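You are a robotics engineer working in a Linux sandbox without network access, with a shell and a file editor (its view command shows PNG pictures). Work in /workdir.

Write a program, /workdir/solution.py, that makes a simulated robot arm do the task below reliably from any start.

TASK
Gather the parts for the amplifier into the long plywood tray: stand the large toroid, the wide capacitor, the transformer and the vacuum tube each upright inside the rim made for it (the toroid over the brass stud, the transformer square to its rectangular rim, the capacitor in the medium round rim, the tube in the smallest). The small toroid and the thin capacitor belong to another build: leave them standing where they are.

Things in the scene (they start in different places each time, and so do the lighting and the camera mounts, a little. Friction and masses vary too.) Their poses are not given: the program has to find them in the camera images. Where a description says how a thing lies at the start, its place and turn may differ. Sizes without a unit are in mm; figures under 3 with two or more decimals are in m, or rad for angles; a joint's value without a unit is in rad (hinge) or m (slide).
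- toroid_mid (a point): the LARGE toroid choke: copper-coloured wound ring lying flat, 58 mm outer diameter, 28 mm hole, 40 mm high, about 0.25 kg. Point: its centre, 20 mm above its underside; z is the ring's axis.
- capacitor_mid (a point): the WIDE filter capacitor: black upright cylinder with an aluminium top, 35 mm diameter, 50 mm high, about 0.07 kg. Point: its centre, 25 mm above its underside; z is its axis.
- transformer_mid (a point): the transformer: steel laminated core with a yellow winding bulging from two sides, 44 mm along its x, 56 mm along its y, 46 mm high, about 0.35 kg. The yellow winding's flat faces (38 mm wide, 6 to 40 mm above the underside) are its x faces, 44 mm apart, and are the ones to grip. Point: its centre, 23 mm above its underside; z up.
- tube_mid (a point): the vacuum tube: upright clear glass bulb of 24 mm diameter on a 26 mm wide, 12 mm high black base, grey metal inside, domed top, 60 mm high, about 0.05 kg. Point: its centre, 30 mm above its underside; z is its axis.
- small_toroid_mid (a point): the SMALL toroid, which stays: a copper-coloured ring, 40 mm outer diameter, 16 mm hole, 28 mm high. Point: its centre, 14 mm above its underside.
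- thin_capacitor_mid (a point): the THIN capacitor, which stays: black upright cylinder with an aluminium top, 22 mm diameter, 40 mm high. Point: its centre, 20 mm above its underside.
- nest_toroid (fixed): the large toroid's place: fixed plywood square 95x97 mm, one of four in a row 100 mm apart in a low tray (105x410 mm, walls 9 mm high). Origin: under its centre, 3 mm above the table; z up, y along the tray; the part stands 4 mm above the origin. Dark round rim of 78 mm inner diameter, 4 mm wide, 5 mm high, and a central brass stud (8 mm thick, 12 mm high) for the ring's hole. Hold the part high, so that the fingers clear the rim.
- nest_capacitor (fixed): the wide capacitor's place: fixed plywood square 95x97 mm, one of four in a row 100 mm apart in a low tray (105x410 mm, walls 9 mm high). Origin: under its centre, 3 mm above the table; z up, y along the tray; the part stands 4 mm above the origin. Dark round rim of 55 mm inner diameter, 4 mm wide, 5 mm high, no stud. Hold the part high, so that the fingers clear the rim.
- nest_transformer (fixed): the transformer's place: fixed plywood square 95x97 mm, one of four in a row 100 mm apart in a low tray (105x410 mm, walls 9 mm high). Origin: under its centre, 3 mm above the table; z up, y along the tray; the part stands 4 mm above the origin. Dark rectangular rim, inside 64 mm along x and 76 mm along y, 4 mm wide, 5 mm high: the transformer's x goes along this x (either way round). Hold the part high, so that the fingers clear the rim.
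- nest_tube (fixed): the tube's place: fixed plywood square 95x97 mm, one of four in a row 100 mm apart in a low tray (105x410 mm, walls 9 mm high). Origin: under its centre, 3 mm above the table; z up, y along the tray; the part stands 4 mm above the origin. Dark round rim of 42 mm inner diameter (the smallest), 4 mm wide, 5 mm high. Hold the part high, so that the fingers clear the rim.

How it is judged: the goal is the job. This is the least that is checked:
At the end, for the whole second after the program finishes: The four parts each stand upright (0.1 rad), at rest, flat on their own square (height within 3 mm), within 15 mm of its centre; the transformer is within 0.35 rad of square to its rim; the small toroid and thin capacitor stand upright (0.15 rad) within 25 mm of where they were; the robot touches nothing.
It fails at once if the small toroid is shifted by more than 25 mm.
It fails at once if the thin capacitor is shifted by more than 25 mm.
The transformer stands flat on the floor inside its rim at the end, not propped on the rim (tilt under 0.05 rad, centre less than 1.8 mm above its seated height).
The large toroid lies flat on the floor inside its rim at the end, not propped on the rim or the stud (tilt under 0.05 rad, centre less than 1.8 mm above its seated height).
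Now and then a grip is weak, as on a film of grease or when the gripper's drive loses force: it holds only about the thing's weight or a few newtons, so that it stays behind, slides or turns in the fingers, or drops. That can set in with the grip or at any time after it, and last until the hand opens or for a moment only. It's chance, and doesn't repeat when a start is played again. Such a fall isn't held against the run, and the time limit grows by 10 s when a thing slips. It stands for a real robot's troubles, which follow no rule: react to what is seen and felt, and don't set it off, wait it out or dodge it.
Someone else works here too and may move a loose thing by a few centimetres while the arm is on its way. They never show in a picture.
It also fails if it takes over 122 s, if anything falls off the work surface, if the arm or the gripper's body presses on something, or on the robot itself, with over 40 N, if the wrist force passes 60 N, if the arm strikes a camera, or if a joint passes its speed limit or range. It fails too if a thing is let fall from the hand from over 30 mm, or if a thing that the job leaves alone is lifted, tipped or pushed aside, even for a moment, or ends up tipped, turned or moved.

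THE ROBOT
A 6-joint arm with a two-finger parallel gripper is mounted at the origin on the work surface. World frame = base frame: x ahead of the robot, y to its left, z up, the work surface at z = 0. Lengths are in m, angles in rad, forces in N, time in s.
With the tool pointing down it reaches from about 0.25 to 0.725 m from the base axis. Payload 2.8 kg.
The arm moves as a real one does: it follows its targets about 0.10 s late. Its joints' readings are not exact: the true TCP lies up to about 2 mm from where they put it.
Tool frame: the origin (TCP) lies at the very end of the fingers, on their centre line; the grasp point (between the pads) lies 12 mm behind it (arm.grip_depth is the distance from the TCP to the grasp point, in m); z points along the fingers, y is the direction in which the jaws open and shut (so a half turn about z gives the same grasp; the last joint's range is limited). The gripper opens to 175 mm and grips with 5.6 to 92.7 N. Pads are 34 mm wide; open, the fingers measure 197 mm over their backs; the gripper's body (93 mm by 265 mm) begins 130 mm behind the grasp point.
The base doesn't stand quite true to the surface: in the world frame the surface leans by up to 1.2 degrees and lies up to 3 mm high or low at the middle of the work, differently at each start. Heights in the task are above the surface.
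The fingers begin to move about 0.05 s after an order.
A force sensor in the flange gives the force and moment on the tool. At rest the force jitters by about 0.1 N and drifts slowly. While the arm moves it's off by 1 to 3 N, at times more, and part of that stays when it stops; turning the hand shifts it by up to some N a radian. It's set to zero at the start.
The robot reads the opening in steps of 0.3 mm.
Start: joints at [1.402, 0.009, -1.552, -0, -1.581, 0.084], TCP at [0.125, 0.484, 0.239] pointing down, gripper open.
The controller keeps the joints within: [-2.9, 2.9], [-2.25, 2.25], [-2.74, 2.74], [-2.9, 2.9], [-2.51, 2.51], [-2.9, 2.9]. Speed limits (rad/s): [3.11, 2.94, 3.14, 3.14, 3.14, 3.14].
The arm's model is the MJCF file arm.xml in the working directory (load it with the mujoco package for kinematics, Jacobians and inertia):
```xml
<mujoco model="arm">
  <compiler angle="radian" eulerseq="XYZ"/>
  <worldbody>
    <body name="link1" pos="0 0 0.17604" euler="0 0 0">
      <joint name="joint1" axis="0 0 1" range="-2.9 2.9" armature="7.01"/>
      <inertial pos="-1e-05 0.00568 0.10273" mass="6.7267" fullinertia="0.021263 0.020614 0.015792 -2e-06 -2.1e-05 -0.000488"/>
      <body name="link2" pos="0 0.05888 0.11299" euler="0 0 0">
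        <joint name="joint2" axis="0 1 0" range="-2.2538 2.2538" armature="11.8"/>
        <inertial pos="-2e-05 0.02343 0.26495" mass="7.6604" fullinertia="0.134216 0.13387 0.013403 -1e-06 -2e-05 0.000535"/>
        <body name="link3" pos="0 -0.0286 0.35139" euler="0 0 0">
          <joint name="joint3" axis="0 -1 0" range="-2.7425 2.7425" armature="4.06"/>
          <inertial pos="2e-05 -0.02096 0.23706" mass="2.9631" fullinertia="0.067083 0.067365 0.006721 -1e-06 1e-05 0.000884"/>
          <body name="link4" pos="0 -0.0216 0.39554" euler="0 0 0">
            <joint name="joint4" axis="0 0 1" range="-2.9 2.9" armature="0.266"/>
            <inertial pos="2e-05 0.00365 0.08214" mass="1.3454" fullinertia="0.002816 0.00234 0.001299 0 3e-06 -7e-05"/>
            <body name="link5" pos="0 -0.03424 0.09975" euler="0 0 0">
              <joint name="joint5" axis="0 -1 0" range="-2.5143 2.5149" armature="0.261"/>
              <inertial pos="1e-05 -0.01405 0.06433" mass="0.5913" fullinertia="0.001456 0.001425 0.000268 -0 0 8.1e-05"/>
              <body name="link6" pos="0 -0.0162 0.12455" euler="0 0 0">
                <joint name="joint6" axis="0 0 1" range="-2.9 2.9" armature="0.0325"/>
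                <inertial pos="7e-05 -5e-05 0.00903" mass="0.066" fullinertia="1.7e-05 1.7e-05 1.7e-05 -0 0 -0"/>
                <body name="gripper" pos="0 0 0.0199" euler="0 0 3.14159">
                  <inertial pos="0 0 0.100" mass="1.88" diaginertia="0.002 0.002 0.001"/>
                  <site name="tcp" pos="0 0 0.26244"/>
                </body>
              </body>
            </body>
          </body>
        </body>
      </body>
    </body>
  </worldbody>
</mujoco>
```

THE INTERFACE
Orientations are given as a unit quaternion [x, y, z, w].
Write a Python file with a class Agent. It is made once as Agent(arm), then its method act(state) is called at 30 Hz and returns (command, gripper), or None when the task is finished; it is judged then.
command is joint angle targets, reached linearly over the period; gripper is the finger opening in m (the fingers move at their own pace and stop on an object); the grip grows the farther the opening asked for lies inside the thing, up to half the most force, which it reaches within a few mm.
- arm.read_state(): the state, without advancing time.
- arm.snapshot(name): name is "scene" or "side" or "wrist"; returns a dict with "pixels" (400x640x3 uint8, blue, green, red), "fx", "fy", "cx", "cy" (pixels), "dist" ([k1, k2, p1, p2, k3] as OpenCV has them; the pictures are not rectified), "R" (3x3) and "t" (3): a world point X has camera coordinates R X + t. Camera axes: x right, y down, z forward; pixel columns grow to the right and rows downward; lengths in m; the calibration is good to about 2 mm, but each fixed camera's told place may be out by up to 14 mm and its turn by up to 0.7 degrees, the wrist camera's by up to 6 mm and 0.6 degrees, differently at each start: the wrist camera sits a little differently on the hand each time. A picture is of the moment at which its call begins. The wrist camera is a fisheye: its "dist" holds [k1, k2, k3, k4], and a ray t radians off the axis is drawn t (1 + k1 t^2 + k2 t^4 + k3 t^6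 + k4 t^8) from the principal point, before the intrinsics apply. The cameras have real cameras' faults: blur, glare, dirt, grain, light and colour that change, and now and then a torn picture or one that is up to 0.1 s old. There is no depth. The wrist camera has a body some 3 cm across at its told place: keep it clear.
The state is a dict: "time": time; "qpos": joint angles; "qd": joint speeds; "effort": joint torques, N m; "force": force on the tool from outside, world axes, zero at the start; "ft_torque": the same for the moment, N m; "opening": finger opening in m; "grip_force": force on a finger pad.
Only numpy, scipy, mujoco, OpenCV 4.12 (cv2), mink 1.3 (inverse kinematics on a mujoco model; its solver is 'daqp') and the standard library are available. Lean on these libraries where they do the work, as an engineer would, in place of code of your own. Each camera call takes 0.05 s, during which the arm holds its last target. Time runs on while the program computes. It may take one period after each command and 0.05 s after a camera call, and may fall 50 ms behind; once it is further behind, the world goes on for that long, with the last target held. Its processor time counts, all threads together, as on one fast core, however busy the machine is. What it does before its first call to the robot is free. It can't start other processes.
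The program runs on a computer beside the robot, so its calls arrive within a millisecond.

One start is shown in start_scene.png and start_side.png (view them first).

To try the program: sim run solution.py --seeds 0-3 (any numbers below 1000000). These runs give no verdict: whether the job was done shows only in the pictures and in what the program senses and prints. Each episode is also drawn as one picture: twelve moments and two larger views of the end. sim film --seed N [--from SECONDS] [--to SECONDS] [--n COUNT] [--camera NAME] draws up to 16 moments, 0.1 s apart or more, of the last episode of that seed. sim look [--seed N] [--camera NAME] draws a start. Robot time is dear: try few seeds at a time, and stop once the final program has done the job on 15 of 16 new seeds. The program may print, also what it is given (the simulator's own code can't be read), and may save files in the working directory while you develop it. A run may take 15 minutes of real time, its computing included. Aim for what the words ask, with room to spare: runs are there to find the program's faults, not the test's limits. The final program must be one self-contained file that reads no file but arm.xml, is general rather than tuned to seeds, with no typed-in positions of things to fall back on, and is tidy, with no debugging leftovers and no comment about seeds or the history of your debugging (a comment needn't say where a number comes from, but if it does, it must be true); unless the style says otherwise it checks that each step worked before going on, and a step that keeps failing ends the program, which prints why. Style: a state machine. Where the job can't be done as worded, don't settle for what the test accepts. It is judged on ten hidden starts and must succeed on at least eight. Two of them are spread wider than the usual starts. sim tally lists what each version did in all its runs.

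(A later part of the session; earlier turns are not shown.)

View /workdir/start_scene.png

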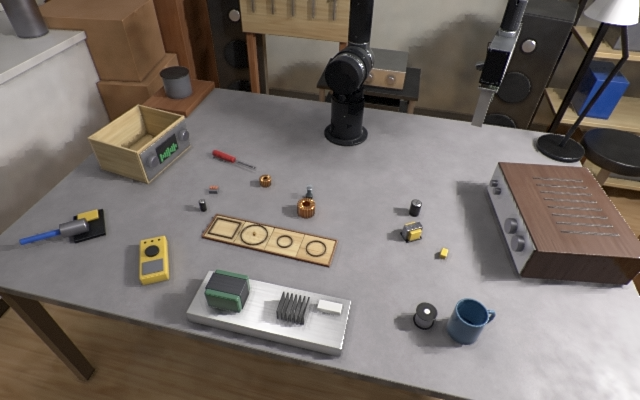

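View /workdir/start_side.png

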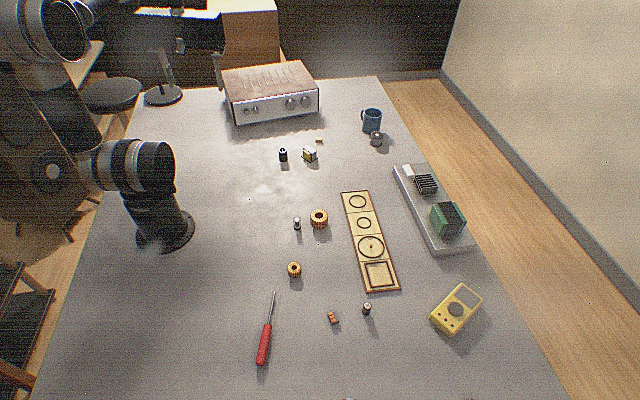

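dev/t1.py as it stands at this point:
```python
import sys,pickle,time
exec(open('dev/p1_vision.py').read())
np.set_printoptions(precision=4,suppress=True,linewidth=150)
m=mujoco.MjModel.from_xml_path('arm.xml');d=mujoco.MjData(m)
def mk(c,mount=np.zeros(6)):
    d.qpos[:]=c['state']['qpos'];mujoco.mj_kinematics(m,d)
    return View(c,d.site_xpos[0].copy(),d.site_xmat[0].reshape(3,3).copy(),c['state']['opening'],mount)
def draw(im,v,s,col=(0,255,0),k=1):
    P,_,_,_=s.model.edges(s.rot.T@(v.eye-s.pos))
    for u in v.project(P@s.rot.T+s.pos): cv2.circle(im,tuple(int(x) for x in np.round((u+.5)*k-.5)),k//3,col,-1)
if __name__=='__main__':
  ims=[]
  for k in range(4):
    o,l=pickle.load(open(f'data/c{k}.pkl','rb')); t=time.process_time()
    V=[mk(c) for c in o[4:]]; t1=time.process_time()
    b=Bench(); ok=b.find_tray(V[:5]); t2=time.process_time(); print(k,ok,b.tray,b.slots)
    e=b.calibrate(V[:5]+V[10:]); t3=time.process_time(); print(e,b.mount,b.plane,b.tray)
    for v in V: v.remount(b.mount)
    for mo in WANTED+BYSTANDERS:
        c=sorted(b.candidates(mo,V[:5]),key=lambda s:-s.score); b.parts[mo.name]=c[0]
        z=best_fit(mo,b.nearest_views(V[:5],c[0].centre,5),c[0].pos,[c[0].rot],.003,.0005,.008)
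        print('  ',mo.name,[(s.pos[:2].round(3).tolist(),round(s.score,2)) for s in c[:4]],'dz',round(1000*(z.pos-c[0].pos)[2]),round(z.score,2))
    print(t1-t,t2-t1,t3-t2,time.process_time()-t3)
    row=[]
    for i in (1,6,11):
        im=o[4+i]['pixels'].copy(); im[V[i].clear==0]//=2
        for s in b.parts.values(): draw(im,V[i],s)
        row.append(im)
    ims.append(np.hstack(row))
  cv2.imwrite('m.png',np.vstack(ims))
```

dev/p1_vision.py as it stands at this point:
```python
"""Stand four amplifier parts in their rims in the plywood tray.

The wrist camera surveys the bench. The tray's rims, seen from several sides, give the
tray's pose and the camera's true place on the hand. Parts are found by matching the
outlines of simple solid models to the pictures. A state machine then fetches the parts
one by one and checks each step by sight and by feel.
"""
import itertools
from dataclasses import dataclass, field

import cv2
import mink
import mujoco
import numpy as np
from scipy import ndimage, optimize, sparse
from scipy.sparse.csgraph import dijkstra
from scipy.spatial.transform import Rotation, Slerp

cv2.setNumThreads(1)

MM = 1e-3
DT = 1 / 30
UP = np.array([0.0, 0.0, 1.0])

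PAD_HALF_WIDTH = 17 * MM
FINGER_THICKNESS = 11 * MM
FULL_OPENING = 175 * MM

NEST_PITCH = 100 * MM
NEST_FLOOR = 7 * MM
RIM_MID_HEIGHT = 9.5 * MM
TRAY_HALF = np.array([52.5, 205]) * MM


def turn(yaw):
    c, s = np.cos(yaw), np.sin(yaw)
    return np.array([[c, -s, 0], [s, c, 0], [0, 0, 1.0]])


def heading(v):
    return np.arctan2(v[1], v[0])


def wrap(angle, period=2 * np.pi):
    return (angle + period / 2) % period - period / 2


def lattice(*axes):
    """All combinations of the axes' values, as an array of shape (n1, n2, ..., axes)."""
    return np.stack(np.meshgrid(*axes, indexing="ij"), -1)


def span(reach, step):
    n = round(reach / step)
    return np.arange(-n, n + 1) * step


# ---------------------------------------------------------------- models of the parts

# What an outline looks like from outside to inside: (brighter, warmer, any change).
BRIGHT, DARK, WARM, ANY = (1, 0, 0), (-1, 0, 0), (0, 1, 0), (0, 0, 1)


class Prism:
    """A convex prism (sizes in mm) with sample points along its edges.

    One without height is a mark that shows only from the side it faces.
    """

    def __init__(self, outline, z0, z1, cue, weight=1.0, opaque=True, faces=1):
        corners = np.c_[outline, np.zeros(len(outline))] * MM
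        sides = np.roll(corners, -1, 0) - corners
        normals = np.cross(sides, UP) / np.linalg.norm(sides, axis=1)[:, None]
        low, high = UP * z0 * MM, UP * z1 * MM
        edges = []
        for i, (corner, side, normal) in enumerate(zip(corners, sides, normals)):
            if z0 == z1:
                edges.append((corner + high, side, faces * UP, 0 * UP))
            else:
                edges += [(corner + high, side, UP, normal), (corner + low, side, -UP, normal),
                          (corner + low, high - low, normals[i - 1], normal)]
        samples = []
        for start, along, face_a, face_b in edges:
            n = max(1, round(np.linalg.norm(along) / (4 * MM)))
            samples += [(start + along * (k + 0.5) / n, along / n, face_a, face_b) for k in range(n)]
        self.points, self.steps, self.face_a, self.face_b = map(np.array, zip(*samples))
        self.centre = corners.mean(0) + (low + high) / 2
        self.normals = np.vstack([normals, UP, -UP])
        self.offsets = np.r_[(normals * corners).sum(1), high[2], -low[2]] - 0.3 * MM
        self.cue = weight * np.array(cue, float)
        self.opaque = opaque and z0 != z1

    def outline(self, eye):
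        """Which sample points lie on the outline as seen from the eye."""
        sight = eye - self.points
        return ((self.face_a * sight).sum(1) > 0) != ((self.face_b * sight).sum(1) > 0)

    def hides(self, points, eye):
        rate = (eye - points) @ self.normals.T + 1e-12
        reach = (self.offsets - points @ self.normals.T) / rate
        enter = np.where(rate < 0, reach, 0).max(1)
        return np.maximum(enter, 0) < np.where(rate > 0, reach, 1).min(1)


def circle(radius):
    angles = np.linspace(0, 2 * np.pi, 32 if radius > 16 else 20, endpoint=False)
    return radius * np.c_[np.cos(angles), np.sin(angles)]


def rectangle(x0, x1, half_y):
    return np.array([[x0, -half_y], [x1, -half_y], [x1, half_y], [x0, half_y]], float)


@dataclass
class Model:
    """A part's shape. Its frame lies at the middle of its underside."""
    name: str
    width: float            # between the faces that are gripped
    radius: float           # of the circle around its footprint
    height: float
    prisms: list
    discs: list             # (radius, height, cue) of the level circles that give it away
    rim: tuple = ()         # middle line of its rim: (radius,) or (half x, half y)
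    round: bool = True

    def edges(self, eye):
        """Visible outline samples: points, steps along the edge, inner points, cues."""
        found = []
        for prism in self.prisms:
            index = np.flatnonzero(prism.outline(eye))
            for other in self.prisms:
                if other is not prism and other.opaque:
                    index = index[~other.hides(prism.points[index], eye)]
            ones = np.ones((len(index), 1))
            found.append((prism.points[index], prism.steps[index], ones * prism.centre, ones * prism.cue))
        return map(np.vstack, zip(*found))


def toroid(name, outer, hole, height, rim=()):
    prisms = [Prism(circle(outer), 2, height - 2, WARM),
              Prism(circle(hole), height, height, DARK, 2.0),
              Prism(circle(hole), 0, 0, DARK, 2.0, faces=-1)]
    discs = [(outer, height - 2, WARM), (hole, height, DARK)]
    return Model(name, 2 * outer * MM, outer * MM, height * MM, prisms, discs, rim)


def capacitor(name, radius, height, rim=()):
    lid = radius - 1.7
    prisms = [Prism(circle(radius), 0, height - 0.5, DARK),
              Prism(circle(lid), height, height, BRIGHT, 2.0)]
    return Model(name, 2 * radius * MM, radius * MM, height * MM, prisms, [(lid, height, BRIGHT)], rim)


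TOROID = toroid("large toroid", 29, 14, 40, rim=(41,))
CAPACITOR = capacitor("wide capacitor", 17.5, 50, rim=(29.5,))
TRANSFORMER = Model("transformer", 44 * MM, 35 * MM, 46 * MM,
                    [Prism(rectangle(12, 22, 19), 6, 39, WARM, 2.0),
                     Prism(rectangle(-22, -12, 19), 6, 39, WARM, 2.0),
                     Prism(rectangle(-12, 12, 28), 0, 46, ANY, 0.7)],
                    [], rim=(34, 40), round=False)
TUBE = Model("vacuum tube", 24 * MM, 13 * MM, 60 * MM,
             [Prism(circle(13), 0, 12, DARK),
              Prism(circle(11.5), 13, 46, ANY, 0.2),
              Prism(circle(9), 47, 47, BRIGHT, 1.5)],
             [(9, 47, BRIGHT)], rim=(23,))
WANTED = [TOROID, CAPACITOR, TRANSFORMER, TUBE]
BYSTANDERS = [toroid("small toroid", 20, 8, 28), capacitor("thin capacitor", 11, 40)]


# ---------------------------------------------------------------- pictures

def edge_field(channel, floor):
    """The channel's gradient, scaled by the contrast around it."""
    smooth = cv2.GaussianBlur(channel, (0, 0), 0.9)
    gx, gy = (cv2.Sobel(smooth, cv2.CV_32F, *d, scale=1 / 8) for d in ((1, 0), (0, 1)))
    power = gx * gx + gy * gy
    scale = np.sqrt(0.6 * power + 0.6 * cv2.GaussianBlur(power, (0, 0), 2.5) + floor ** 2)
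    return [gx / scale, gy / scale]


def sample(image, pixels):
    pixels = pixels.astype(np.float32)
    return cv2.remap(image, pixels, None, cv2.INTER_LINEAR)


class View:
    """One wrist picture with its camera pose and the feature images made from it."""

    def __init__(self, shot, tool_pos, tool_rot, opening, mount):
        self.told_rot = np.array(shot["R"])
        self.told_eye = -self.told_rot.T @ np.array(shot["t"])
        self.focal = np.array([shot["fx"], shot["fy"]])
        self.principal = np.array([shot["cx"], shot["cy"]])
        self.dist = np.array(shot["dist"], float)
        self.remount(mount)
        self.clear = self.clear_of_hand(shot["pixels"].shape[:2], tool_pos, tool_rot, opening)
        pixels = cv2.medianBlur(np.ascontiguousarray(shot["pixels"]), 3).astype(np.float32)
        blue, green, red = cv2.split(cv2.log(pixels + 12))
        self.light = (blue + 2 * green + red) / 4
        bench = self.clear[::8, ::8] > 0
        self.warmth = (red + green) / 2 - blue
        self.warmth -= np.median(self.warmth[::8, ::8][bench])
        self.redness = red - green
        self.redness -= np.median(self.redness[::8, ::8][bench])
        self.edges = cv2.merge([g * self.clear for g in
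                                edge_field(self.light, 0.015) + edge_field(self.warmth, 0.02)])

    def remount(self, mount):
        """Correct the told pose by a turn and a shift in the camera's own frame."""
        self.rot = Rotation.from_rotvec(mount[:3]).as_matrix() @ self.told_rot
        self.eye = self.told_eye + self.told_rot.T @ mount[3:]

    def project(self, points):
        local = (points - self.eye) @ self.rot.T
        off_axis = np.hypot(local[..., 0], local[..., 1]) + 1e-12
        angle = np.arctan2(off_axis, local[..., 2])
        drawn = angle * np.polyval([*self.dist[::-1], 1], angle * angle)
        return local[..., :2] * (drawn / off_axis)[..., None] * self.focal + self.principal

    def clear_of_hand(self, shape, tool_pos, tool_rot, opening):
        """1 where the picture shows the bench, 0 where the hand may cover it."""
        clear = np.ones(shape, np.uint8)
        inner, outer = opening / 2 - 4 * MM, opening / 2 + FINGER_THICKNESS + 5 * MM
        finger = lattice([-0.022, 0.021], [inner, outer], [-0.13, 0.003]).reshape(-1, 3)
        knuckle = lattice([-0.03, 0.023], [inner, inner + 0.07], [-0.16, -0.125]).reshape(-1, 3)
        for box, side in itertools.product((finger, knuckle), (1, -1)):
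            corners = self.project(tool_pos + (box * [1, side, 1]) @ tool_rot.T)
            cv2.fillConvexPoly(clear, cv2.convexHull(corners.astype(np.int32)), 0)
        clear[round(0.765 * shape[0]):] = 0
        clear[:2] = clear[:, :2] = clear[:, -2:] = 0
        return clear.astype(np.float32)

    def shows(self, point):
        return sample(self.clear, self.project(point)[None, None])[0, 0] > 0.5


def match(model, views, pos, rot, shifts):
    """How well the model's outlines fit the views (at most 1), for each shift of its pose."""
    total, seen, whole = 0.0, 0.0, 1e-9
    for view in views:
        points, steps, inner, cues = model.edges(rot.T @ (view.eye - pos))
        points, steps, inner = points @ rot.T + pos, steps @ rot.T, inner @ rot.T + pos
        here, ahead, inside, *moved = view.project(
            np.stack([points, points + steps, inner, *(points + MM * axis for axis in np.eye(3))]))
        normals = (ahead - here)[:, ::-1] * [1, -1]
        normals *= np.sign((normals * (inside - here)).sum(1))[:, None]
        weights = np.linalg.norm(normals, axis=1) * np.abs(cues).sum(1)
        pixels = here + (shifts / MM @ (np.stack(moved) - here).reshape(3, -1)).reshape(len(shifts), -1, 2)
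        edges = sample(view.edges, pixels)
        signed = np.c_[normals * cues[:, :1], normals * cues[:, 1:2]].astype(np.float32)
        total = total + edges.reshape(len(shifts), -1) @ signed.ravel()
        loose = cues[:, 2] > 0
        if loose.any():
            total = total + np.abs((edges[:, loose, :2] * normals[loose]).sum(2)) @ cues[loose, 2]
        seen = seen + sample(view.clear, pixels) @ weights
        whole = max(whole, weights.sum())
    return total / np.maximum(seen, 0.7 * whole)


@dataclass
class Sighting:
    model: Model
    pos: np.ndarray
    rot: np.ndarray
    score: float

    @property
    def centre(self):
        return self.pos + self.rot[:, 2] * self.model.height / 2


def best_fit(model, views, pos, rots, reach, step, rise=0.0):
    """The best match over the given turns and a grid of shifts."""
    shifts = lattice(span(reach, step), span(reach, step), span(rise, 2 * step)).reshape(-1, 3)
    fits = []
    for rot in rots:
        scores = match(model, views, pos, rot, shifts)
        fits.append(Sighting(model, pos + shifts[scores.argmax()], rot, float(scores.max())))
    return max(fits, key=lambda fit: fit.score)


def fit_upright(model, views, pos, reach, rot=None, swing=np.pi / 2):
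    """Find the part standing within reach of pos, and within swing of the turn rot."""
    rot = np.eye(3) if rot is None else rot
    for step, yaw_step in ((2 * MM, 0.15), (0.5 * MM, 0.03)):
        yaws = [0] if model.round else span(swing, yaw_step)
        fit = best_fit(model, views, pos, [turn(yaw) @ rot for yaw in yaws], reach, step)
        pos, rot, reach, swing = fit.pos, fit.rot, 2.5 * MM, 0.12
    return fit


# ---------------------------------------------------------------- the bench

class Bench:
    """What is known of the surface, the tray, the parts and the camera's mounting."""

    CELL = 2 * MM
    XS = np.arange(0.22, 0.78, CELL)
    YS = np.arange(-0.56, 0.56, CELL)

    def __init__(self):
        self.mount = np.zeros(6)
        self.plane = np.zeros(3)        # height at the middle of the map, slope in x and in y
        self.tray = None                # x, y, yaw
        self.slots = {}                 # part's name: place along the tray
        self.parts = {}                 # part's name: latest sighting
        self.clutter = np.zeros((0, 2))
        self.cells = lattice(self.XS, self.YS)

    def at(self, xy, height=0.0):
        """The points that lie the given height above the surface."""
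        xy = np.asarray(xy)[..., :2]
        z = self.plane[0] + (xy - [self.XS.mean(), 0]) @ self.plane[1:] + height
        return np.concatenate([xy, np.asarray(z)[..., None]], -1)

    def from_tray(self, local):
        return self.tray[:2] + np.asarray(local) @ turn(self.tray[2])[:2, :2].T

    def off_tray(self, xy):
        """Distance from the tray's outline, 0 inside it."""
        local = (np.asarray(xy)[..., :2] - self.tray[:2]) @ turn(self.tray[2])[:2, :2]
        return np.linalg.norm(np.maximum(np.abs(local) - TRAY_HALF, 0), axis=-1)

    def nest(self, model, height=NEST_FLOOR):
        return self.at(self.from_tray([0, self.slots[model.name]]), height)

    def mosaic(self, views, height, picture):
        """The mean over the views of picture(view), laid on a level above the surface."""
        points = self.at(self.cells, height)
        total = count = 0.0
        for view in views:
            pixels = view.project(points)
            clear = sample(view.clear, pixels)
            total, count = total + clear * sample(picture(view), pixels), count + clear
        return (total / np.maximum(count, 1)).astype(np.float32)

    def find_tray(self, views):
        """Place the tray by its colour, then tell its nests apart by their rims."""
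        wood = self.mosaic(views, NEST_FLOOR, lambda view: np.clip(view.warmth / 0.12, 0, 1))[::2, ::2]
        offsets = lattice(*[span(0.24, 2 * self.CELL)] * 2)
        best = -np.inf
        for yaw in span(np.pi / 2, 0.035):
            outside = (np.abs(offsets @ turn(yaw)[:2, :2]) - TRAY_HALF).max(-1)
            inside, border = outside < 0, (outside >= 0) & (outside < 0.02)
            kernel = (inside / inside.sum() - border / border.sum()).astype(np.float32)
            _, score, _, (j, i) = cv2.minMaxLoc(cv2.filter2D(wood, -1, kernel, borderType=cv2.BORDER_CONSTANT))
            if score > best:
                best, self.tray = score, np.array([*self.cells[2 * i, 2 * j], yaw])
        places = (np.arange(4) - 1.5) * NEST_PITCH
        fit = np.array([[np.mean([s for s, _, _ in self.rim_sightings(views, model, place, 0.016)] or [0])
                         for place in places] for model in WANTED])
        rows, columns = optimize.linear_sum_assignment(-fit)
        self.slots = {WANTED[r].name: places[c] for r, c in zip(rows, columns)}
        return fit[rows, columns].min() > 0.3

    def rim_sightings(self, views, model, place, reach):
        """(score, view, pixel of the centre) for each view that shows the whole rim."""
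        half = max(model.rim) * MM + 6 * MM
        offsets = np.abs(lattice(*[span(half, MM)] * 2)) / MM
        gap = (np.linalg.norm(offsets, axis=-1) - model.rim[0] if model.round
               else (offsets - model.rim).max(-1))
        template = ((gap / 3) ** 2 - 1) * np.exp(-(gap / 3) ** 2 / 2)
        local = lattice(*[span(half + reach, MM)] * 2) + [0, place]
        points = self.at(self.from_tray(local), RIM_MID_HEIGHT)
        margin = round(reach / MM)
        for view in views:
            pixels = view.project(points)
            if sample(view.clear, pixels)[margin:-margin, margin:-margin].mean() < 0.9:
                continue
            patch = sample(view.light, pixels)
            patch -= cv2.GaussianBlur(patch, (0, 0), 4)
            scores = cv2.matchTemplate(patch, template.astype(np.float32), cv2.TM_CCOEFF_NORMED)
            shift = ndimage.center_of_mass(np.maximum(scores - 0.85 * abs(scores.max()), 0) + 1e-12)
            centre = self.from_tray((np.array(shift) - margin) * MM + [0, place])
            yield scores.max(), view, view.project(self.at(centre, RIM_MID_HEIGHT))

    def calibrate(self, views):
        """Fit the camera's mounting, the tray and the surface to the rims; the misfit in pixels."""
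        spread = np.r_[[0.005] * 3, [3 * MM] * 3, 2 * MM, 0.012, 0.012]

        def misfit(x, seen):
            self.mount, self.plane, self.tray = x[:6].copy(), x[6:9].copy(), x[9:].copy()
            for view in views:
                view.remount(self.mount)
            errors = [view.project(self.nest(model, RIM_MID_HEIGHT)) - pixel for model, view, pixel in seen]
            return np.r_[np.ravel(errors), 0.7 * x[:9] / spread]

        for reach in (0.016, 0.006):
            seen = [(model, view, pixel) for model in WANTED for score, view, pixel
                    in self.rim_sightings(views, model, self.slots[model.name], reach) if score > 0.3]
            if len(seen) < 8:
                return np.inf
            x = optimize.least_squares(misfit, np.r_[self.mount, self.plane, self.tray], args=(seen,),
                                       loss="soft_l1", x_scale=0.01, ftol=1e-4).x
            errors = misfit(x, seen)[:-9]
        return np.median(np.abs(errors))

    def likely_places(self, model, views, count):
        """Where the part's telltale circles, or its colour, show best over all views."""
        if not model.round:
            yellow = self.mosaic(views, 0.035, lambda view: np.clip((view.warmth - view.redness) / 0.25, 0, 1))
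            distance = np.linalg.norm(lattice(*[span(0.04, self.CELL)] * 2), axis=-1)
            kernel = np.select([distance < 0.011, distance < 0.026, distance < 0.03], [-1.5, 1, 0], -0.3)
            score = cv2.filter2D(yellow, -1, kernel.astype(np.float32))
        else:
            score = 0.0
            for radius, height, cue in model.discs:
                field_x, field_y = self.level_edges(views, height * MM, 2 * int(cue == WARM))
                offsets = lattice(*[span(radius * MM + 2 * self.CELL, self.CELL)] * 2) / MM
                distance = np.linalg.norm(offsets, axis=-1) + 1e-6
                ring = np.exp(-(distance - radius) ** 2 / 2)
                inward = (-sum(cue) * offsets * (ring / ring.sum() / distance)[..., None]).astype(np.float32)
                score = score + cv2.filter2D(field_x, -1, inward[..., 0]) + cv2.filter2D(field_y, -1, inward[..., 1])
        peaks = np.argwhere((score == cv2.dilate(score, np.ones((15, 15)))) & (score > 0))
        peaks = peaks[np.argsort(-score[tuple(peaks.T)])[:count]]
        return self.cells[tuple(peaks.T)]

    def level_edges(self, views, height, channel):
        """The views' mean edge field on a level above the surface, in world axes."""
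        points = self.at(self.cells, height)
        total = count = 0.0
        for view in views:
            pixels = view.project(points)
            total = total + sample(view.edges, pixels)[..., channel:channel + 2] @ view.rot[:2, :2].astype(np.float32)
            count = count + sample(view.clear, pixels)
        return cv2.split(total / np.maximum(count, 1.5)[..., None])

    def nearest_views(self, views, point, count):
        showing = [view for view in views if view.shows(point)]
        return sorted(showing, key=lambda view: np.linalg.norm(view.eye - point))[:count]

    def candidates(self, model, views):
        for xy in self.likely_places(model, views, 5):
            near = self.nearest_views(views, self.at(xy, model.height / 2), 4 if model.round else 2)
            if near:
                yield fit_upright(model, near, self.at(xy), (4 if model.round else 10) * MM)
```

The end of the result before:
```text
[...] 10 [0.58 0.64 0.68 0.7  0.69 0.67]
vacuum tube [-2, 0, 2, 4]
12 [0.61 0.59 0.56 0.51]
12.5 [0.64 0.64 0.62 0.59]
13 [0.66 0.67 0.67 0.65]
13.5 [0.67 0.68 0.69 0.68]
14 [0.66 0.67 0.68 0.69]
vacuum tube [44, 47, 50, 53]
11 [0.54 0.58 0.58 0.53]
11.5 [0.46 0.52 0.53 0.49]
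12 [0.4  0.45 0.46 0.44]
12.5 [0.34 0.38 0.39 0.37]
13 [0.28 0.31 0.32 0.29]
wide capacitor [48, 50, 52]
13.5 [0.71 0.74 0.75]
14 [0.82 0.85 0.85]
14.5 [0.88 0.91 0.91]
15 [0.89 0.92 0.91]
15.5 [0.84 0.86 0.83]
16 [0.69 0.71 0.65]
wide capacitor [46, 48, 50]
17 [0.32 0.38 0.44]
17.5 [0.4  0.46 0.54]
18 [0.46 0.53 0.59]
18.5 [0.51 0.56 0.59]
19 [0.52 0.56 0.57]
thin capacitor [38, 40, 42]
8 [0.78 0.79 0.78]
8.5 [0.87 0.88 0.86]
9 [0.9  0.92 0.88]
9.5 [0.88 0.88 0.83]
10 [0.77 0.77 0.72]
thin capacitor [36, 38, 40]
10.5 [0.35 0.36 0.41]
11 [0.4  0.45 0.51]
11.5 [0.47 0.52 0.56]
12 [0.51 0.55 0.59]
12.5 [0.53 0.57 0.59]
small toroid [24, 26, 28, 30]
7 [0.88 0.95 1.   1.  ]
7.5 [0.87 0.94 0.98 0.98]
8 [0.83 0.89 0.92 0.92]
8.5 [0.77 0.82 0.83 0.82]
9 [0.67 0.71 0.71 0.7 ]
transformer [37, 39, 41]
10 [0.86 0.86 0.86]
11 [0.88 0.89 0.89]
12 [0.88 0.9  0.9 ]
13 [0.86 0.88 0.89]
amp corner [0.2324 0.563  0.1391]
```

```bash
cd /workdir; python - <<'E'
s=open('dev/p1_vision.py').read()
s=s.replace("lid = radius - 1.7","lid = 0.84 * radius").replace("Prism(circle(radius), 0, height - 0.5, DARK)","Prism(circle(radius + 0.8), 0, height - 0.2, DARK)")
s=s.replace("""[Prism(circle(13), 0, 12, DARK),
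              Prism(circle(11.5), 13, 46, ANY, 0.2),
              Prism(circle(9), 47, 47, BRIGHT, 1.5)],
             [(9, 47, BRIGHT)]""","""[Prism(circle(13.4), 1, 12, DARK),
              Prism(circle(11.5), 13, 42, ANY, 0.2),
              Prism(circle(9), 43, 43, BRIGHT, 1.5)],
             [(9, 43, BRIGHT)]""")
s=s.replace("circle(hole), height, height","circle(hole - 0.5), height, height").replace("circle(hole), 0, 0","circle(hole - 0.5), 0, 0")
s=s.replace('''def best_fit(model, views, pos, rots, reach, step, rise=0.0):
    """The best match over the given turns and a grid of shifts."""
    shifts = lattice(span(reach, step), span(reach, step), span(rise, 2 * step)).reshape(-1, 3)
''','''def best_fit(model, views, pos, rots, reach, step, rise=0.0, others=()):
    """The best match over the given turns and a grid of shifts, keeping out of the others."""
    shifts = lattice(span(reach, step), span(reach, step), span(rise, 2 * step)).reshape(-1, 3)
    taken = np.zeros(len(shifts))
    for other in others:
        taken += flat_distance(pos + shifts, other.centre) < 0.4 * (model.width + other.model.width)
''').replace("scores = match(model, views, pos, rot, shifts)\n","scores = match(model, views, pos, rot, shifts) - taken\n")
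s=s.replace("rot=None, swing=np.pi / 2):","rot=None, swing=np.pi / 2, others=()):").replace("for yaw in yaws], reach, step)","for yaw in yaws], reach, step, others=others)")
s=s.replace('''def lattice(''','''def flat_distance(a, b):
    return np.linalg.norm(np.asarray(a)[..., :2] - np.asarray(b)[..., :2], axis=-1)


def lattice(''')
s=s.replace("""            if near:
                yield""","""            if near and np.linalg.norm(xy) < REACH[1] + 0.04:
                yield""").replace("FULL_OPENING = 175 * MM\n","FULL_OPENING = 175 * MM\nREACH = (0.25, 0.725)\n")
s+='''
    def find_parts(self, views):
        """Give every part its own place so that they fit best together; the names of the unseen."""
        models = WANTED + BYSTANDERS
        options = [sorted(self.candidates(model, views), key=lambda fit: -fit.score)[:3]
                   + [Sighting(model, np.full(3, np.nan), np.eye(3), 0.0)] for model in models]
        for choice in sorted(itertools.product(*options), key=lambda fits: -sum(fit.score for fit in fits)):
            if not any(flat_distance(a.pos, b.pos) < 0.45 * (a.model.width + b.model.width)
                       for a, b in itertools.combinations(choice, 2)):
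                self.parts = {fit.model.name: fit for fit in choice if fit.score > SEEN}
                break
        return [model.name for model in models if model.name not in self.parts]

    def level(self, views):
        """Refine the surface's slope from the heights at which the parts are seen."""
        nests = [self.nest(model, 0) for model in WANTED]
        feet = [best_fit(part.model, near, part.pos, [part.rot], 3 * MM, 0.5 * MM, rise=7 * MM).pos
                for part in self.parts.values() if len(near := self.nearest_views(views, part.centre, 5)) > 2]
        points = np.array(nests + feet)
        weights = np.r_[[1 / MM] * len(nests), [0.4 / MM] * len(feet)]
        rows = np.c_[np.ones(len(points)), points[:, :2] - [self.XS.mean(), 0]]
        self.plane = np.linalg.lstsq(np.vstack([rows * weights[:, None], np.diag([0, 80, 80])]),
                                     np.r_[points[:, 2] * weights, 0, 0, 0], rcond=None)[0]
        for part in self.parts.values():
            part.pos = self.at(part.pos)

    def find_clutter(self, views):
        """Map the coloured odds and ends that are neither tray nor part."""
        colour = self.mosaic(views, 0.014, lambda view: np.clip(np.hypot(view.warmth, view.redness) / 0.2, 0, 1))
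        found = (cv2.blur(colour, (3, 3)) > 0.55) & (self.off_tray(self.cells) > 6 * MM)
        for part in self.parts.values():
            if part.model.name not in (CAPACITOR.name, TUBE.name):
                found &= flat_distance(self.cells, part.pos) > part.model.radius + 12 * MM
        self.clutter = self.cells[::2, ::2][found[::2, ::2]]

    def others(self, model):
        return [part for part in self.parts.values() if part.model is not model]

    def track(self, model, views, reach):
        """Look for the part standing where it was last, then within reach of there."""
        last = self.parts[model.name]
        others = self.others(model)
        fit = fit_upright(model, views, self.stand(last.pos), 4 * MM, last.rot, 0.15, others)
        if fit.score < SURE:
            wider = fit_upright(model, views, self.stand(last.pos), reach, last.rot, np.pi / 2, others)
            fit = max(fit, wider, key=lambda f: f.score)
        if fit.score < SEEN:
            return None
        fit.pos = self.stand(fit.pos)
        self.parts[model.name] = fit
        return fit

    def stand(self, xy):
        """The point on which a part at xy stands."""
        return self.at(xy, NEST_FLOOR if self.off_tray(xy) == 0 else 0.0)

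    def seated(self, model):
        """Whether the part was last seen standing clear inside its rim."""
        part = self.parts[model.name]
        offset = (part.pos - self.nest(model)) @ turn(self.tray[2])
        if model.round:
            room = (model.rim[0] - 2) * MM - model.radius - np.hypot(*offset[:2])
        else:
            skew = wrap(heading(part.rot[:, 0]) - self.tray[2], np.pi)
            extent = np.abs(turn(skew)[:2, :2]) @ [22 * MM, 28 * MM]
            room = ((np.array(model.rim) - 2) * MM - extent - np.abs(offset[:2])).min()
        return room > 2 * MM and part.rot[2, 2] > 0.99

    def finger_room(self, model, centre, yaws, opening):
        """For each yaw of the hand, the least gap between its fingers and anything else."""
        others = self.others(model)
        clutter = self.clutter[flat_distance(self.clutter, centre) < 0.12]
        spots = np.vstack([[part.centre[:2] for part in others], clutter]) - centre[:2]
        radii = np.r_[[part.model.radius for part in others], np.full(len(clutter), 5 * MM)]
        local = np.abs(np.array([spots @ turn(yaw)[:2, :2] for yaw in yaws]))
        beyond = np.abs(local - [0, (opening + FINGER_THICKNESS) / 2]) - [PAD_HALF_WIDTH, FINGER_THICKNESS / 2]
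        return (np.linalg.norm(np.maximum(beyond, 0), axis=-1) - radii).min(1)

    def carry_height(self, model, xy):
        """How high above the surface the carried part's underside has to be at xy."""
        load = max(model.radius, np.hypot(model.width / 2 + FINGER_THICKNESS, PAD_HALF_WIDTH))
        height = np.full(xy.shape[:-1], CARRY_HEIGHT)
        if len(self.clutter):
            height[KDTree(self.clutter).query(xy)[0] < load + 10 * MM] = CLUTTER_HEIGHT + 15 * MM
        for part in self.others(model):
            near = flat_distance(xy, part.centre) < load + part.model.radius + 12 * MM
            height[near] = np.maximum(height[near], part.model.height + NEST_FLOOR + 15 * MM)
        return height

    def route(self, model, start, goal):
        """Points for the part's underside: a way that goes around things and so stays low."""
        cells = self.cells[::5, ::5]
        cost = 1 + 150 * (self.carry_height(model, cells) - CARRY_HEIGHT) + 0.7 * (self.off_tray(cells) < 0.02)
        for part in self.others(model):
            cost += 5 * np.exp(-(flat_distance(cells, part.centre) / (part.model.radius + 0.06)) ** 4)
        distance = np.linalg.norm(cells, axis=-1)
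        cost += 50 * ((distance < REACH[0] + 0.03) | (distance > REACH[1]))
        xy, cost = cells.reshape(-1, 2), cost.ravel()
        tree = KDTree(xy)
        a, b = tree.query_pairs(11.5 * self.CELL, output_type="ndarray").T
        graph = sparse.csr_matrix((flat_distance(xy[a], xy[b]) * (cost[a] + cost[b]), (a, b)), (len(xy),) * 2)
        first, node = tree.query([start[:2], goal[:2]])[1]
        before = dijkstra(graph, directed=False, indices=first, return_predecessors=True)[1]
        way = [goal[:2]]
        while (node := before[node]) not in (first, -9999):
            way.append(xy[node])
        way = np.array([start[:2], *way[::-1]])
        for _ in range(3):
            way[1:-1] = (way[:-2] + 2 * way[1:-1] + way[2:]) / 4
        along = np.r_[0, np.cumsum(flat_distance(way[1:], way[:-1]))]
        slack = np.maximum(np.abs(along[:, None] - along) - 0.02, 0)
        return self.at(way, (self.carry_height(model, way) - 0.7 * slack).max(1))
'''
s=s.replace("from scipy.spatial.transform import Rotation, Slerp","from scipy.spatial import KDTree\nfrom scipy.spatial.transform import Rotation").replace("dataclass, field","dataclass")
s=s.replace("TRAY_HALF = np.array([52.5, 205]) * MM\n","""TRAY_HALF = np.array([52.5, 205]) * MM

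CLUTTER_HEIGHT = 25 * MM    # allowed for the small things that lie about
CARRY_HEIGHT = 28 * MM      # of a carried part's underside over open ground
GRIP_HEIGHT = 17 * MM       # of the fingertips above a part's underside
HOVER_HEIGHT = 85 * MM      # of the fingertips, clear of every part

SEEN, SURE = 0.45, 0.65     # outline scores: enough to believe, and enough to stop looking
""")
open('dev/p1_vision.py','w').write(s)
E
cat > dev/p2_agent.py <<'E'


# ---------------------------------------------------------------- the arm

def hand_rotation(yaw, pitch=0.0):
    """The tool pointing down, swung by pitch about the jaws' axis, its x heading along yaw."""
    return turn(yaw) @ Rotation.from_rotvec([0, pitch, 0]).as_matrix() @ np.diag([1.0, -1, -1])


class Kinematics:
    """Hand poses are (x, y, z, yaw, pitch)."""

    def __init__(self):
        model = mujoco.MjModel.from_xml_path("arm.xml")
        self.config = mink.Configuration(model)
        self.task = mink.FrameTask("tcp", "site", position_cost=1.0, orientation_cost=0.5)
        self.limits = [mink.ConfigurationLimit(model, min_distance_from_limits=0.03)]

    def forward(self, joints):
        self.config.update(joints)
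        frame = self.config.get_transform_frame_to_world("tcp", "site")
        return frame.translation().copy(), frame.rotation().as_matrix()

    def inverse(self, pose, joints, rounds=3):
        self.config.update(joints)
        self.task.set_target(mink.SE3.from_rotation_and_translation(
            mink.SO3.from_matrix(hand_rotation(*pose[3:])), pose[:3]))
        for _ in range(rounds):
            step = mink.solve_ik(self.config, [self.task], 1.0, "daqp", damping=1e-5, limits=self.limits)
            self.config.integrate_inplace(step, 1.0)
        return self.config.q.copy()


def trajectory(waypoints, speed, turn_speed, ramp):
    """One pose per tick along the waypoints, with rounded start, corners and end."""
    waypoints = np.array(waypoints)
    legs = np.diff(waypoints, axis=0)
    times = np.r_[0, np.cumsum(np.maximum(np.linalg.norm(legs[:, :3], axis=1) / speed,
                                          np.abs(legs[:, 3:]).max(1) / turn_speed) + 1e-6)]
    window = np.hanning(round(ramp / DT) + 2)[1:-1]
    ticks = np.arange(1 - len(window), times[-1] / DT + len(window) + 1) * DT
    return np.column_stack([np.convolve(np.interp(ticks, times, column), window / window.sum(), "valid")
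                            for column in waypoints.T])


# ---------------------------------------------------------------- the job

class GiveUp(Exception):
    """A step keeps failing."""


class Agent:
    """A state machine. Each state is a generator that yields once per tick and returns the next."""

    MAX_JOINT_STEP = 2.6 * DT

    def __init__(self, arm):
        self.arm = arm
        self.kinematics = Kinematics()
        self.bench = Bench()
        self.machine = self.run()
        self.state = self.joints = self.pose = None
        self.opening = FULL_OPENING
        self.views = []
        self.failures = Counter()
        self.model = None       # the part being worked on
        self.held = None        # its place and turn in the tool frame

    def act(self, state):
        self.state = state
        try:
            next(self.machine)
        except StopIteration:
            return None
        return self.joints, self.opening

    def run(self):
        self.joints = np.array(self.state["qpos"])
        pos, rot = self.tool()
        self.pose = np.r_[pos, heading(rot[:, 0]), 0]
        step = self.survey
        try:
            while step:
                step = yield from step()
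        except GiveUp as reason:
            print(f"Giving up: {reason}")

    def failed(self, what, allowed=3):
        """Note a failed step; too many of one kind end the program."""
        what = f"{self.model.name}: {what}" if self.model else what
        self.failures[what] += 1
        print(f"{self.state['time']:.1f} s: {what}")
        if self.failures[what] > allowed:
            raise GiveUp(f"{what}, {self.failures[what]} times")

    # ------------------------------------------------------------ moving, feeling, looking

    def tool(self):
        return self.kinematics.forward(self.state["qpos"])

    def wait(self, seconds):
        for _ in range(round(seconds / DT)):
            yield

    def move(self, *waypoints, speed=0.45, turn_speed=1.9, ramp=0.45, stop=None):
        """Move through the waypoints. False if stop() ended the move early."""
        for pose in trajectory([self.pose, *waypoints], speed, turn_speed, ramp):
            self.pose = pose
            change = self.kinematics.inverse(pose, self.joints) - self.joints
            pieces = int(np.abs(change).max() / self.MAX_JOINT_STEP) + 1
            for _ in range(pieces):
                self.joints = self.joints + change / pieces
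                yield
                if stop and stop():
                    return False
        return True

    def raised(self, z):
        return np.r_[self.pose[:2], z, self.pose[3:]]

    def descend(self, z, speed, force):
        """Go straight down to z. True if something pushed back first; the hand then stays there."""
        rest = self.state["force"][2]

        def pushed():
            return self.state["force"][2] - rest > force

        yield from self.move(self.raised(z), speed=speed, ramp=0.25, stop=pushed)
        for _ in range(4):
            if pushed():
                self.pose = self.raised(self.tool()[0][2])
                self.joints = self.kinematics.inverse(self.pose, self.joints)
                return True
            yield
        return False

    def travel(self, pose):
        """Take the empty hand to a pose at hover height or above."""
        clear = self.bench.at(self.pose, HOVER_HEIGHT)[2]
        if self.pose[2] < clear - 5 * MM:
            yield from self.move(self.raised(clear), speed=0.2, ramp=0.3)
        yield from self.move(pose)

    def look(self, settle=0.27):
        yield from self.wait(settle)
        shot = self.arm.snapshot("wrist")
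        return View(shot, *self.tool(), self.state["opening"], self.bench.mount)

    def look_at(self, point, yaw, height, back=0.045):
        """A view with the point ahead of the fingertips."""
        pos = self.bench.at(point, height) - back * turn(yaw)[:, 0]
        pos[:2] *= np.clip(np.hypot(*pos[:2]), REACH[0] + 0.03, REACH[1] - 0.3 * (height - 0.1)) / np.hypot(*pos[:2])
        yield from self.travel(np.r_[pos, yaw, 0])
        return (yield from self.look())

    def nearest_yaw(self, yaw, where):
        """Of the two yaws with the same jaw line, the nearer one that the wrist allows."""
        outward = heading(where)
        options = [y for y in outward + wrap(yaw - outward, np.pi) + np.array([0, np.pi, -np.pi])
                   if abs(y - outward) < 2.4]
        return min(options, key=lambda y: abs(y - self.pose[3]))

    def plan_grip(self, model):
        """(room for the fingers, yaw, opening) of the best grip on the standing part."""
        part = self.bench.parts[model.name]
        outward = heading(part.pos)
        if model.round:
            yaws = outward + span(np.pi / 2, np.pi / 24)
        else:
            yaws = np.array([self.nearest_yaw(heading(part.rot[:, 1]), part.pos)])
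        for gap in (12 * MM, 9 * MM, 6 * MM, 4 * MM):
            room = self.bench.finger_room(model, part.centre, yaws, model.width + 2 * gap)
            best = np.argmax(np.minimum(room, 0.025) - 0.002 * np.abs(yaws - outward))
            if room[best] >= gap:
                break
        return room[best], yaws[best], model.width + 2 * gap

    def holding(self):
        return self.state["grip_force"] > 1.0 and self.state["opening"] > self.model.width - 3 * MM

    def sag(self):
        """By sight: how far the held part has slid down, or None if it is not as it was held."""
        view = yield from self.look()
        pos, rot = self.tool()
        shifts = lattice(span(1.5 * MM, 0.5 * MM), span(MM, MM), np.arange(2, -30, -1) * MM).reshape(-1, 3)
        scores = match(self.model, [view], pos + rot @ self.held.pos, rot @ self.held.rot,
                       shifts @ turn(self.pose[3]).T) - 20 * np.abs(shifts[:, 0])
        return -shifts[scores.argmax(), 2] if scores.max() > 0.7 * self.held.score else None

    # ------------------------------------------------------------ states

    def survey(self):
        """Sweep the camera over the working arc and find the tray."""
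        self.views = []
        sweep = np.radians([42, 25, 8, -8, -25, -42])
        radius = 0.52 - 0.05 * (len(self.failures) % 2)
        for angle in sweep if self.pose[1] > 0 else sweep[::-1]:
            yield from self.move([radius * np.cos(angle), radius * np.sin(angle), 0.31, angle, 0], speed=0.55)
            self.views.append((yield from self.look()))
        if self.bench.find_tray(self.views):
            return self.calibrate
        self.failed("the tray was not found", allowed=2)
        return self.survey

    def calibrate(self):
        """See the rims from both ends of the tray, which shows up the camera's offset."""
        for side in (-1, 1):
            point = self.bench.from_tray([0, -0.03 * side])
            yaw = heading(point) + 1.4 * side
            self.views.append((yield from self.look_at(point, yaw, 0.2, back=0.03)))
        if self.bench.calibrate(self.views) < 1.0:
            return self.map_parts
        self.failed("the views of the tray disagree", allowed=2)
        return self.survey

    def map_parts(self):
        unseen = self.bench.find_parts(self.views)
        if unseen:
            self.failed("not found: " + ", ".join(unseen), allowed=2)
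            return self.survey
        self.bench.level(self.views)
        self.bench.find_clutter(self.views)
        yield
        return self.choose

    def choose(self):
        """Take next a part that the fingers can get at, the nearer the better."""
        todo = [model for model in WANTED if not self.bench.seated(model)]
        if not todo:
            self.model = None
            return self.inspect
        self.model = max(todo, key=lambda model: min(self.plan_grip(model)[0], 0.015)
                         - 0.005 * flat_distance(self.bench.parts[model.name].pos, self.pose))
        yield
        return self.approach

    def approach(self):
        """Look at the part and its neighbours from close by: they may have been moved."""
        bench, model = self.bench, self.model
        _, yaw, _ = self.plan_grip(model)
        yield from self.travel(self.raised(max(self.pose[2], bench.at(self.pose, HOVER_HEIGHT)[2])))
        self.opening = 0.12
        view = yield from self.look_at(bench.parts[model.name].pos, yaw, HOVER_HEIGHT + 0.02)
        part = bench.track(model, [view], 0.06)
        if part is None:
            self.failed("not where it was")
            return self.search
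        for other in bench.others(model):
            if flat_distance(other.pos, part.pos) < 0.2 and view.shows(other.centre):
                bench.track(other.model, [view], 0.05)
        return self.choose if bench.seated(model) else self.reach

    def reach(self):
        """Line up over the part, check that it is still there, and lower the fingers around it."""
        bench, model = self.bench, self.model
        room, yaw, opening = self.plan_grip(model)
        if room < MM:
            self.failed("no room for the fingers")
            return self.choose
        expected = bench.parts[model.name].pos
        self.opening = max(opening, model.width + 0.024)
        view = yield from self.look_at(expected, yaw, HOVER_HEIGHT - 0.008, back=0)
        part = bench.track(model, [view], 0.05)
        if part is None or flat_distance(part.pos, expected) > 6 * MM:
            self.failed("moved while the hand lined up")
            return self.approach
        self.opening = opening
        if not model.round:
            yaw += wrap(heading(part.rot[:, 1]) - yaw, np.pi)
        yield from self.move(np.r_[part.pos[:2], part.pos[2] + model.height + 0.012, yaw, 0], speed=0.1, ramp=0.25)
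        if (yield from self.descend(part.pos[2] + GRIP_HEIGHT, speed=0.06, force=6.0)):
            self.failed("the fingers ran into something")
            return self.approach
        return self.grip

    def grip(self):
        """Close on the part and note how it sits in the hand."""
        model = self.model
        while self.opening > model.width - 8 * MM:
            self.opening -= 0.06 * DT
            yield
        view = yield from self.look(settle=0.2)
        if not self.holding() or self.state["opening"] > model.width + 4 * MM:
            self.failed("the grip missed")
            return self.release
        part = self.bench.parts[model.name]
        fit = fit_upright(model, [view], part.pos, 6 * MM, part.rot, 0.15)
        pos, rot = self.tool()
        self.held = Sighting(model, rot.T @ (fit.pos - pos), rot.T @ fit.rot, fit.score)
        return self.lift

    def lift(self):
        """Lift the part off the surface and check that it came along."""
        self.way = self.bench.route(self.model, self.pose[:3], self.bench.nest(self.model))
        self.way[:, 2] += self.held.pos[2]
        kept = yield from self.move(self.raised(self.way[0, 2]), speed=0.08, ramp=0.35,
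                                    stop=lambda: not self.holding())
        sag = (yield from self.sag()) if kept else None
        if not self.holding():
            return self.dropped
        if sag is None or sag > 4 * MM:
            self.failed("slid in the fingers")
            return self.lower
        return self.carry

    def carry(self):
        """Take the part to a spot just above its nest."""
        bench, model = self.bench, self.model
        goal = bench.nest(model)
        if model.round:
            yaw = heading(goal) + np.clip(self.pose[3] - heading(goal), -1.6, 1.6)
        else:
            yaw = self.nearest_yaw(bench.tray[2] + np.pi / 2, goal)
        share = np.linspace(0, 1, len(self.way))
        poses = np.c_[self.way, self.pose[3] + share * (yaw - self.pose[3]), 0 * share]
        poses[:, :2] -= share[:, None] * turn(yaw)[:2, 0] * self.held.pos[0]
        yield from self.move(*poses, speed=0.22, turn_speed=1.3, ramp=0.5, stop=lambda: not self.holding())
        if self.holding():
            yield from self.sag()
        return self.lower if self.holding() else self.dropped

    def lower(self):
        """Lower the part until it is felt to stand."""
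        standing = self.bench.stand(self.pose)[2] + self.held.pos[2]
        landed = yield from self.descend(standing + 5 * MM, speed=0.025, force=3.0)
        if not landed:
            landed = yield from self.descend(standing - 7 * MM, speed=0.01, force=2.0)
        if not landed:
            self.failed("no touchdown was felt")
        return self.release

    def release(self):
        """Let go, rise, and see where the part stands."""
        bench, model = self.bench, self.model
        pos, rot = self.tool()
        part = bench.parts[model.name]
        if self.held:
            part.pos, part.rot = bench.stand(pos + rot @ self.held.pos), turn(heading(rot @ self.held.rot[:, 0]))
        self.held = None
        room = bench.finger_room(model, pos, [self.pose[3]], model.width)[0]
        self.opening = self.state["opening"] + 2 * np.clip(room / 2, 3 * MM, 12 * MM)
        yield from self.wait(0.4)
        view = yield from self.look_at(part.pos, self.pose[3], HOVER_HEIGHT, back=0)
        if bench.track(model, [view], 0.03) is None:
            self.failed("not seen standing after it was let go")
            return self.search
        if not bench.seated(model):
            self.failed("not yet in its rim", allowed=5)
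        return self.choose

    def dropped(self):
        self.failed("slipped out of the fingers", allowed=4)
        self.bench.parts[self.model.name].pos = self.bench.stand(self.tool()[0])
        self.held = None
        yield from self.wait(0.2)
        return self.search

    def search(self):
        """Look for a lost part from higher up."""
        bench, model = self.bench, self.model
        last = bench.parts[model.name].pos
        views = []
        for side in (-1, 1):
            yaw = heading(last)
            views.append((yield from self.look_at(last + 0.07 * side * turn(yaw)[:, 1], yaw, 0.17, back=0.06)))
        if bench.track(model, views, 0.1) is None:
            self.failed("not found", allowed=1)
            return self.search
        return self.choose

    def inspect(self):
        """Check that all four parts still stand in their rims."""
        bench = self.bench
        views = []
        ends = sorted((bench.from_tray([0, y]) for y in (-0.09, 0.09)), key=lambda p: flat_distance(p, self.pose))
        for point in ends:
            views.append((yield from self.look_at(point, bench.tray[2], 0.15)))
        for self.model in WANTED:
            if bench.track(self.model, views, 0.04) is None:
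                self.failed("gone from its rim")
                return self.search
            if not bench.seated(self.model):
                self.failed("out of place in the end")
                return self.choose
        print(f"{self.state['time']:.1f} s: all four parts stand in their rims")
        return None
E
sed -i 's/^import itertools$/import itertools\nfrom collections import Counter/' dev/p1_vision.py
cat > dev/p3_debug.py <<'E'


import pickle, os, traceback, time as _t
np.set_printoptions(precision=4,suppress=True,linewidth=160)
_A=Agent
_V0=View.__init__
SHOTS=[]
def _vi(self,shot,*a):
    _V0(self,shot,*a); self.idx=len(SHOTS); SHOTS.append((shot,a,AG.state['time'],AG.cur))
View.__init__=_vi
_tr=Bench.track
FITS=[]
def _track(self,model,views,reach):
    last=self.parts[model.name].pos.copy(); r=_tr(self,model,views,reach)
    if r is not None: FITS.append((views[-1].idx,model.name,r.pos.copy(),r.rot.copy(),r.score))
    AG.note+=f" [{model.name[-9:]} "+("None" if r is None else f"{r.score:.2f} d={np.round((r.pos-last)[:2]*1000,1)}"+(f" nest={np.round((r.pos-self.nest(model))[:2]*1000,1)}" if model.rim and flat_distance(r.pos,self.nest(model))<.03 else ""))+"]"
    return r
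Bench.track=_track
class Agent(_A):
    def __init__(s,arm):
        global AG; AG=s
        super().__init__(arm); s.log=[]; s.cur=''; s.note=''
        for n in 'survey calibrate map_parts choose approach reach grip lift carry lower release dropped search inspect reach_lying stand_up turn_round'.split():
            if hasattr(s,n): setattr(s,n,s.wrapst(n,getattr(s,n)))
    def wrapst(s,n,f):
        def g():
            s.cur=n; s.note=''; t=s.state['time']
            r=yield from f()
            b=s.bench
            if n=='map_parts': s.note=f"mount {b.mount} plane {b.plane} tray {b.tray} "+str({k[:9]:(p.pos[:2].round(3).tolist(),round(p.score,2)) for k,p in b.parts.items()})
            if n=='choose': s.note=s.model.name+str(np.round(s.plan_grip(s.model),3)) if s.model else ''
            if n=='grip' and s.held: s.note=f"held {s.held.pos*1000} {s.held.score:.2f} F {s.state['grip_force']:.1f} w {s.state['opening']*1000:.1f}"
            if n=='lower' and s.held: s.note=f"early {(s.tool()[0][2]-b.stand(s.pose)[2]-s.held.pos[2])*1000:.1f}"
            if s.note: print(f"{t:.1f} {n} {s.note}")
            return r
        return g
    def sag(s):
        r=yield from super().sag(); s.note+=f" sag {r}"; return r
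    def act(s,st):
        try: r=super().act(st)
        except Exception: traceback.print_exc(); print(traceback.format_exc()); r=None
        s.log.append((st,s.pose.copy(),s.opening,s.cur))
        if r is None or (st['time']>118 and len(s.log)%60==0):
            b=s.bench; name=f"data/r_{int(abs(b.tray[0])*1e4)}_{int(abs(b.tray[1])*1e4)}.pkl"
            pickle.dump((SHOTS,s.log,FITS,(b.mount,b.plane,b.tray,b.slots,b.clutter)),open(name,'wb'))
            if r is None: print(name)
        return r
E
cat > dev/build.sh <<'E'
cd /workdir; cat dev/p1_vision.py dev/p2_agent.py > solution.py; cat solution.py dev/p3_debug.py > dev/run.py
E
sh dev/build.sh; sim run dev/run.py --seeds 0-1
```

```text
seed 0: ran (25.81 s, 1.81 s of it while the program computed)
  peaks (forces smoothed over 0.04 s; joint_speed as a share of its limit): {'wrist_N': 4.07, 'joint_speed': 0.72}
  printed:
    11.5 map_parts mount [ 0.0012 -0.005  -0.0005 -0.0013 -0.0054 -0.0002] plane [ 0.0014 -0.0048  0.0094] tray [ 0.6654 -0.0117 -0.0983] {'large tor': ([0.491, 0.47], 0.66), 'wide capa': ([0.577, 0.406], 0.68), 'transform': ([0.495, 0.068], 0.8), 'vacuum tu': ([0.562, 0.065], 0.7), 'small tor': ([0.471, 0.213], 0.96), 'thin capa': ([0.583, -0.358], 0.77)}
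    12.9 choose vacuum tube[ 0.02  -0.016  0.048]
    13.0 approach  [cuum tube 0.57 d=[ 1.  -0.5]] [ansformer 0.78 d=[0.5 0.5]]
    16.0 s: vacuum tube: moved while the hand lined up
    15.0 reach  [cuum tube None]
    16.0 approach  [cuum tube 0.55 d=[0. 0.]] [ansformer 0.78 d=[ 0.  -0.5]]
    18.8 s: vacuum tube: moved while the hand lined up
    17.8 reach  [cuum tube None]
    18.8 approach  [cuum tube 0.55 d=[0. 0.]] [ansformer 0.78 d=[0. 0.]]
    21.6 s: vacuum tube: moved while the hand lined up
    20.7 reach  [cuum tube None]
    21.6 approach  [cuum tube 0.55 d=[0. 0.]] [ansformer 0.78 d=[0. 0.]]
    24.5 s: vacuum tube: moved while the hand lined up
    Giving up: vacuum tube: moved while the hand lined up, 4 times
    data/r_6654_117.pkl
seed 1: ran (76.43 s, 1.88 s of it while the program computed)
  peaks (forces smoothed over 0.04 s; joint_speed as a share of its limit): {'wrist_N': 15.35, 'joint_speed': 0.69}
  printed:
    11.4 map_parts mount [ 0.0012 -0.0003  0.0004  0.0048 -0.004  -0.003 ] plane [ 0.0011 -0.0161 -0.0012] tray [ 0.6596 -0.0704  0.0874] {'large tor': ([0.446, 0.323], 1.0), 'wide capa': ([0.483, -0.006], 0.85), 'transform': ([0.523, -0.16], 0.89), 'vacuum tu': ([0.4, -0.145], 0.74), 'small tor': ([0.45, 0.411], 1.01), 'thin capa': ([0.436, -0.332], 0.67)}
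    12.9 choose transformer[0.063 1.091 0.068]
    12.9 approach  [ansformer 0.92 d=[1.5 0. ]] [capacitor 0.77 d=[2.  0.5]] [cuum tube 0.67 d=[0.5 3.5]]
    14.7 reach  [ansformer 0.96 d=[0.  0.5]]
    17.3 grip held [ 1.1962  0.1553 16.6319] 0.58 F 46.2 w 44.0
    18.0 lift  sag 0.001
    19.1 carry  sag -0.0
    20.6 lower early 0.0
    22.5 release  [ansformer 0.85 d=[-0.5 -1.5] nest=[-0.3 -1.4]]
    24.4 choose wide capacitor[ 0.085 -0.012  0.059]
    24.5 approach  [capacitor 0.82 d=[-0.5 -1. ]] [cuum tube 0.70 d=[ 1. -4.]]
    26.7 reach  [capacitor 0.82 d=[-0.5  0. ]]
    29.3 grip held [ 0.2574  0.0125 16.6487] 0.41 F 46.3 w 34.3
    30.1 lift  sag 0.001
    31.1 carry  sag 0.005
    32.8 lower early -0.3
    34.7 release  [capacitor 0.86 d=[0.5 0. ] nest=[ 0.5 -0.3]]
    36.6 choose vacuum tube[ 0.14  -0.348  0.048]
    36.6 approach  [cuum tube 0.66 d=[-0.5 -0.5]] [capacitor 0.75 d=[1.5 0. ]]
    38.7 reach  [cuum tube 0.62 d=[0.  0.5]]
    41.4 grip held [-0.2709 -1.5196 16.692 ] 0.22 F 7.6 w 23.5
    43.2 s: vacuum tube: slid in the fingers
    42.1 lift  sag 0.029
    43.2 lower early -5.9
    47.9 s: vacuum tube: not yet in its rim
    45.9 release  [cuum tube 0.67 d=[ 0. -1.]]
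    47.9 choose vacuum tube[ 0.141 -0.347  0.048]
    48.0 approach  [cuum tube 0.63 d=[-0.5 -0.5]] [capacitor 0.74 d=[ 0.  -0.5]]
    49.4 reach  [cuum tube 0.62 d=[0.5 0.5]]
    52.1 grip held [ 0.2129 -1.544  16.6821] 0.18 F 46.3 w 23.0
    53.9 s: vacuum tube: slid in the fingers
    52.9 lift  sag 0.029
    53.9 lower early -0.1
    58.0 s: vacuum tube: not yet in its rim
    56.1 release  [cuum tube 0.68 d=[-0.5 -1. ]]
    58.0 choose vacuum tube[ 0.141 -0.346  0.048]
    58.1 approach  [cuum tube 0.64 d=[-0.5 -0.5]] [capacitor 0.75 d=[0. 0.]]
    59.5 reach  [cuum tube 0.62 d=[0.5 0.5]]
    62.2 grip held [-0.2672 -1.5078 16.6904] 0.22 F 4.7 w 23.5
    64.0 s: vacuum tube: slid in the fingers
    63.0 lift  sag 0.029
    67.1 s: vacuum tube: no touchdown was felt
    64.0 lower early -7.1
    69.0 s: vacuum tube: not yet in its rim
    67.1 release  [cuum tube 0.67 d=[-0.5 -0.5]]
    69.0 choose vacuum tube[ 0.143 -0.344  0.048]
    69.1 approach  [cuum tube 0.66 d=[ 0.  -0.5]] [capacitor 0.75 d=[0. 0.]]
    70.6 reach  [cuum tube 0.62 d=[0.  0.5]]
    73.3 grip held [ 0.2195 -1.5465 16.6805] 0.20 F 46.3 w 23.0
    75.1 s: vacuum tube: slid in the fingers
    Giving up: vacuum tube: slid in the fingers, 4 times
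    data/r_6596_703.pkl
seed 0 drawn, picture: /workdir/pics/film_8_0.png
seed 1 drawn, picture: /workdir/pics/film_8_1.png
2 run
```

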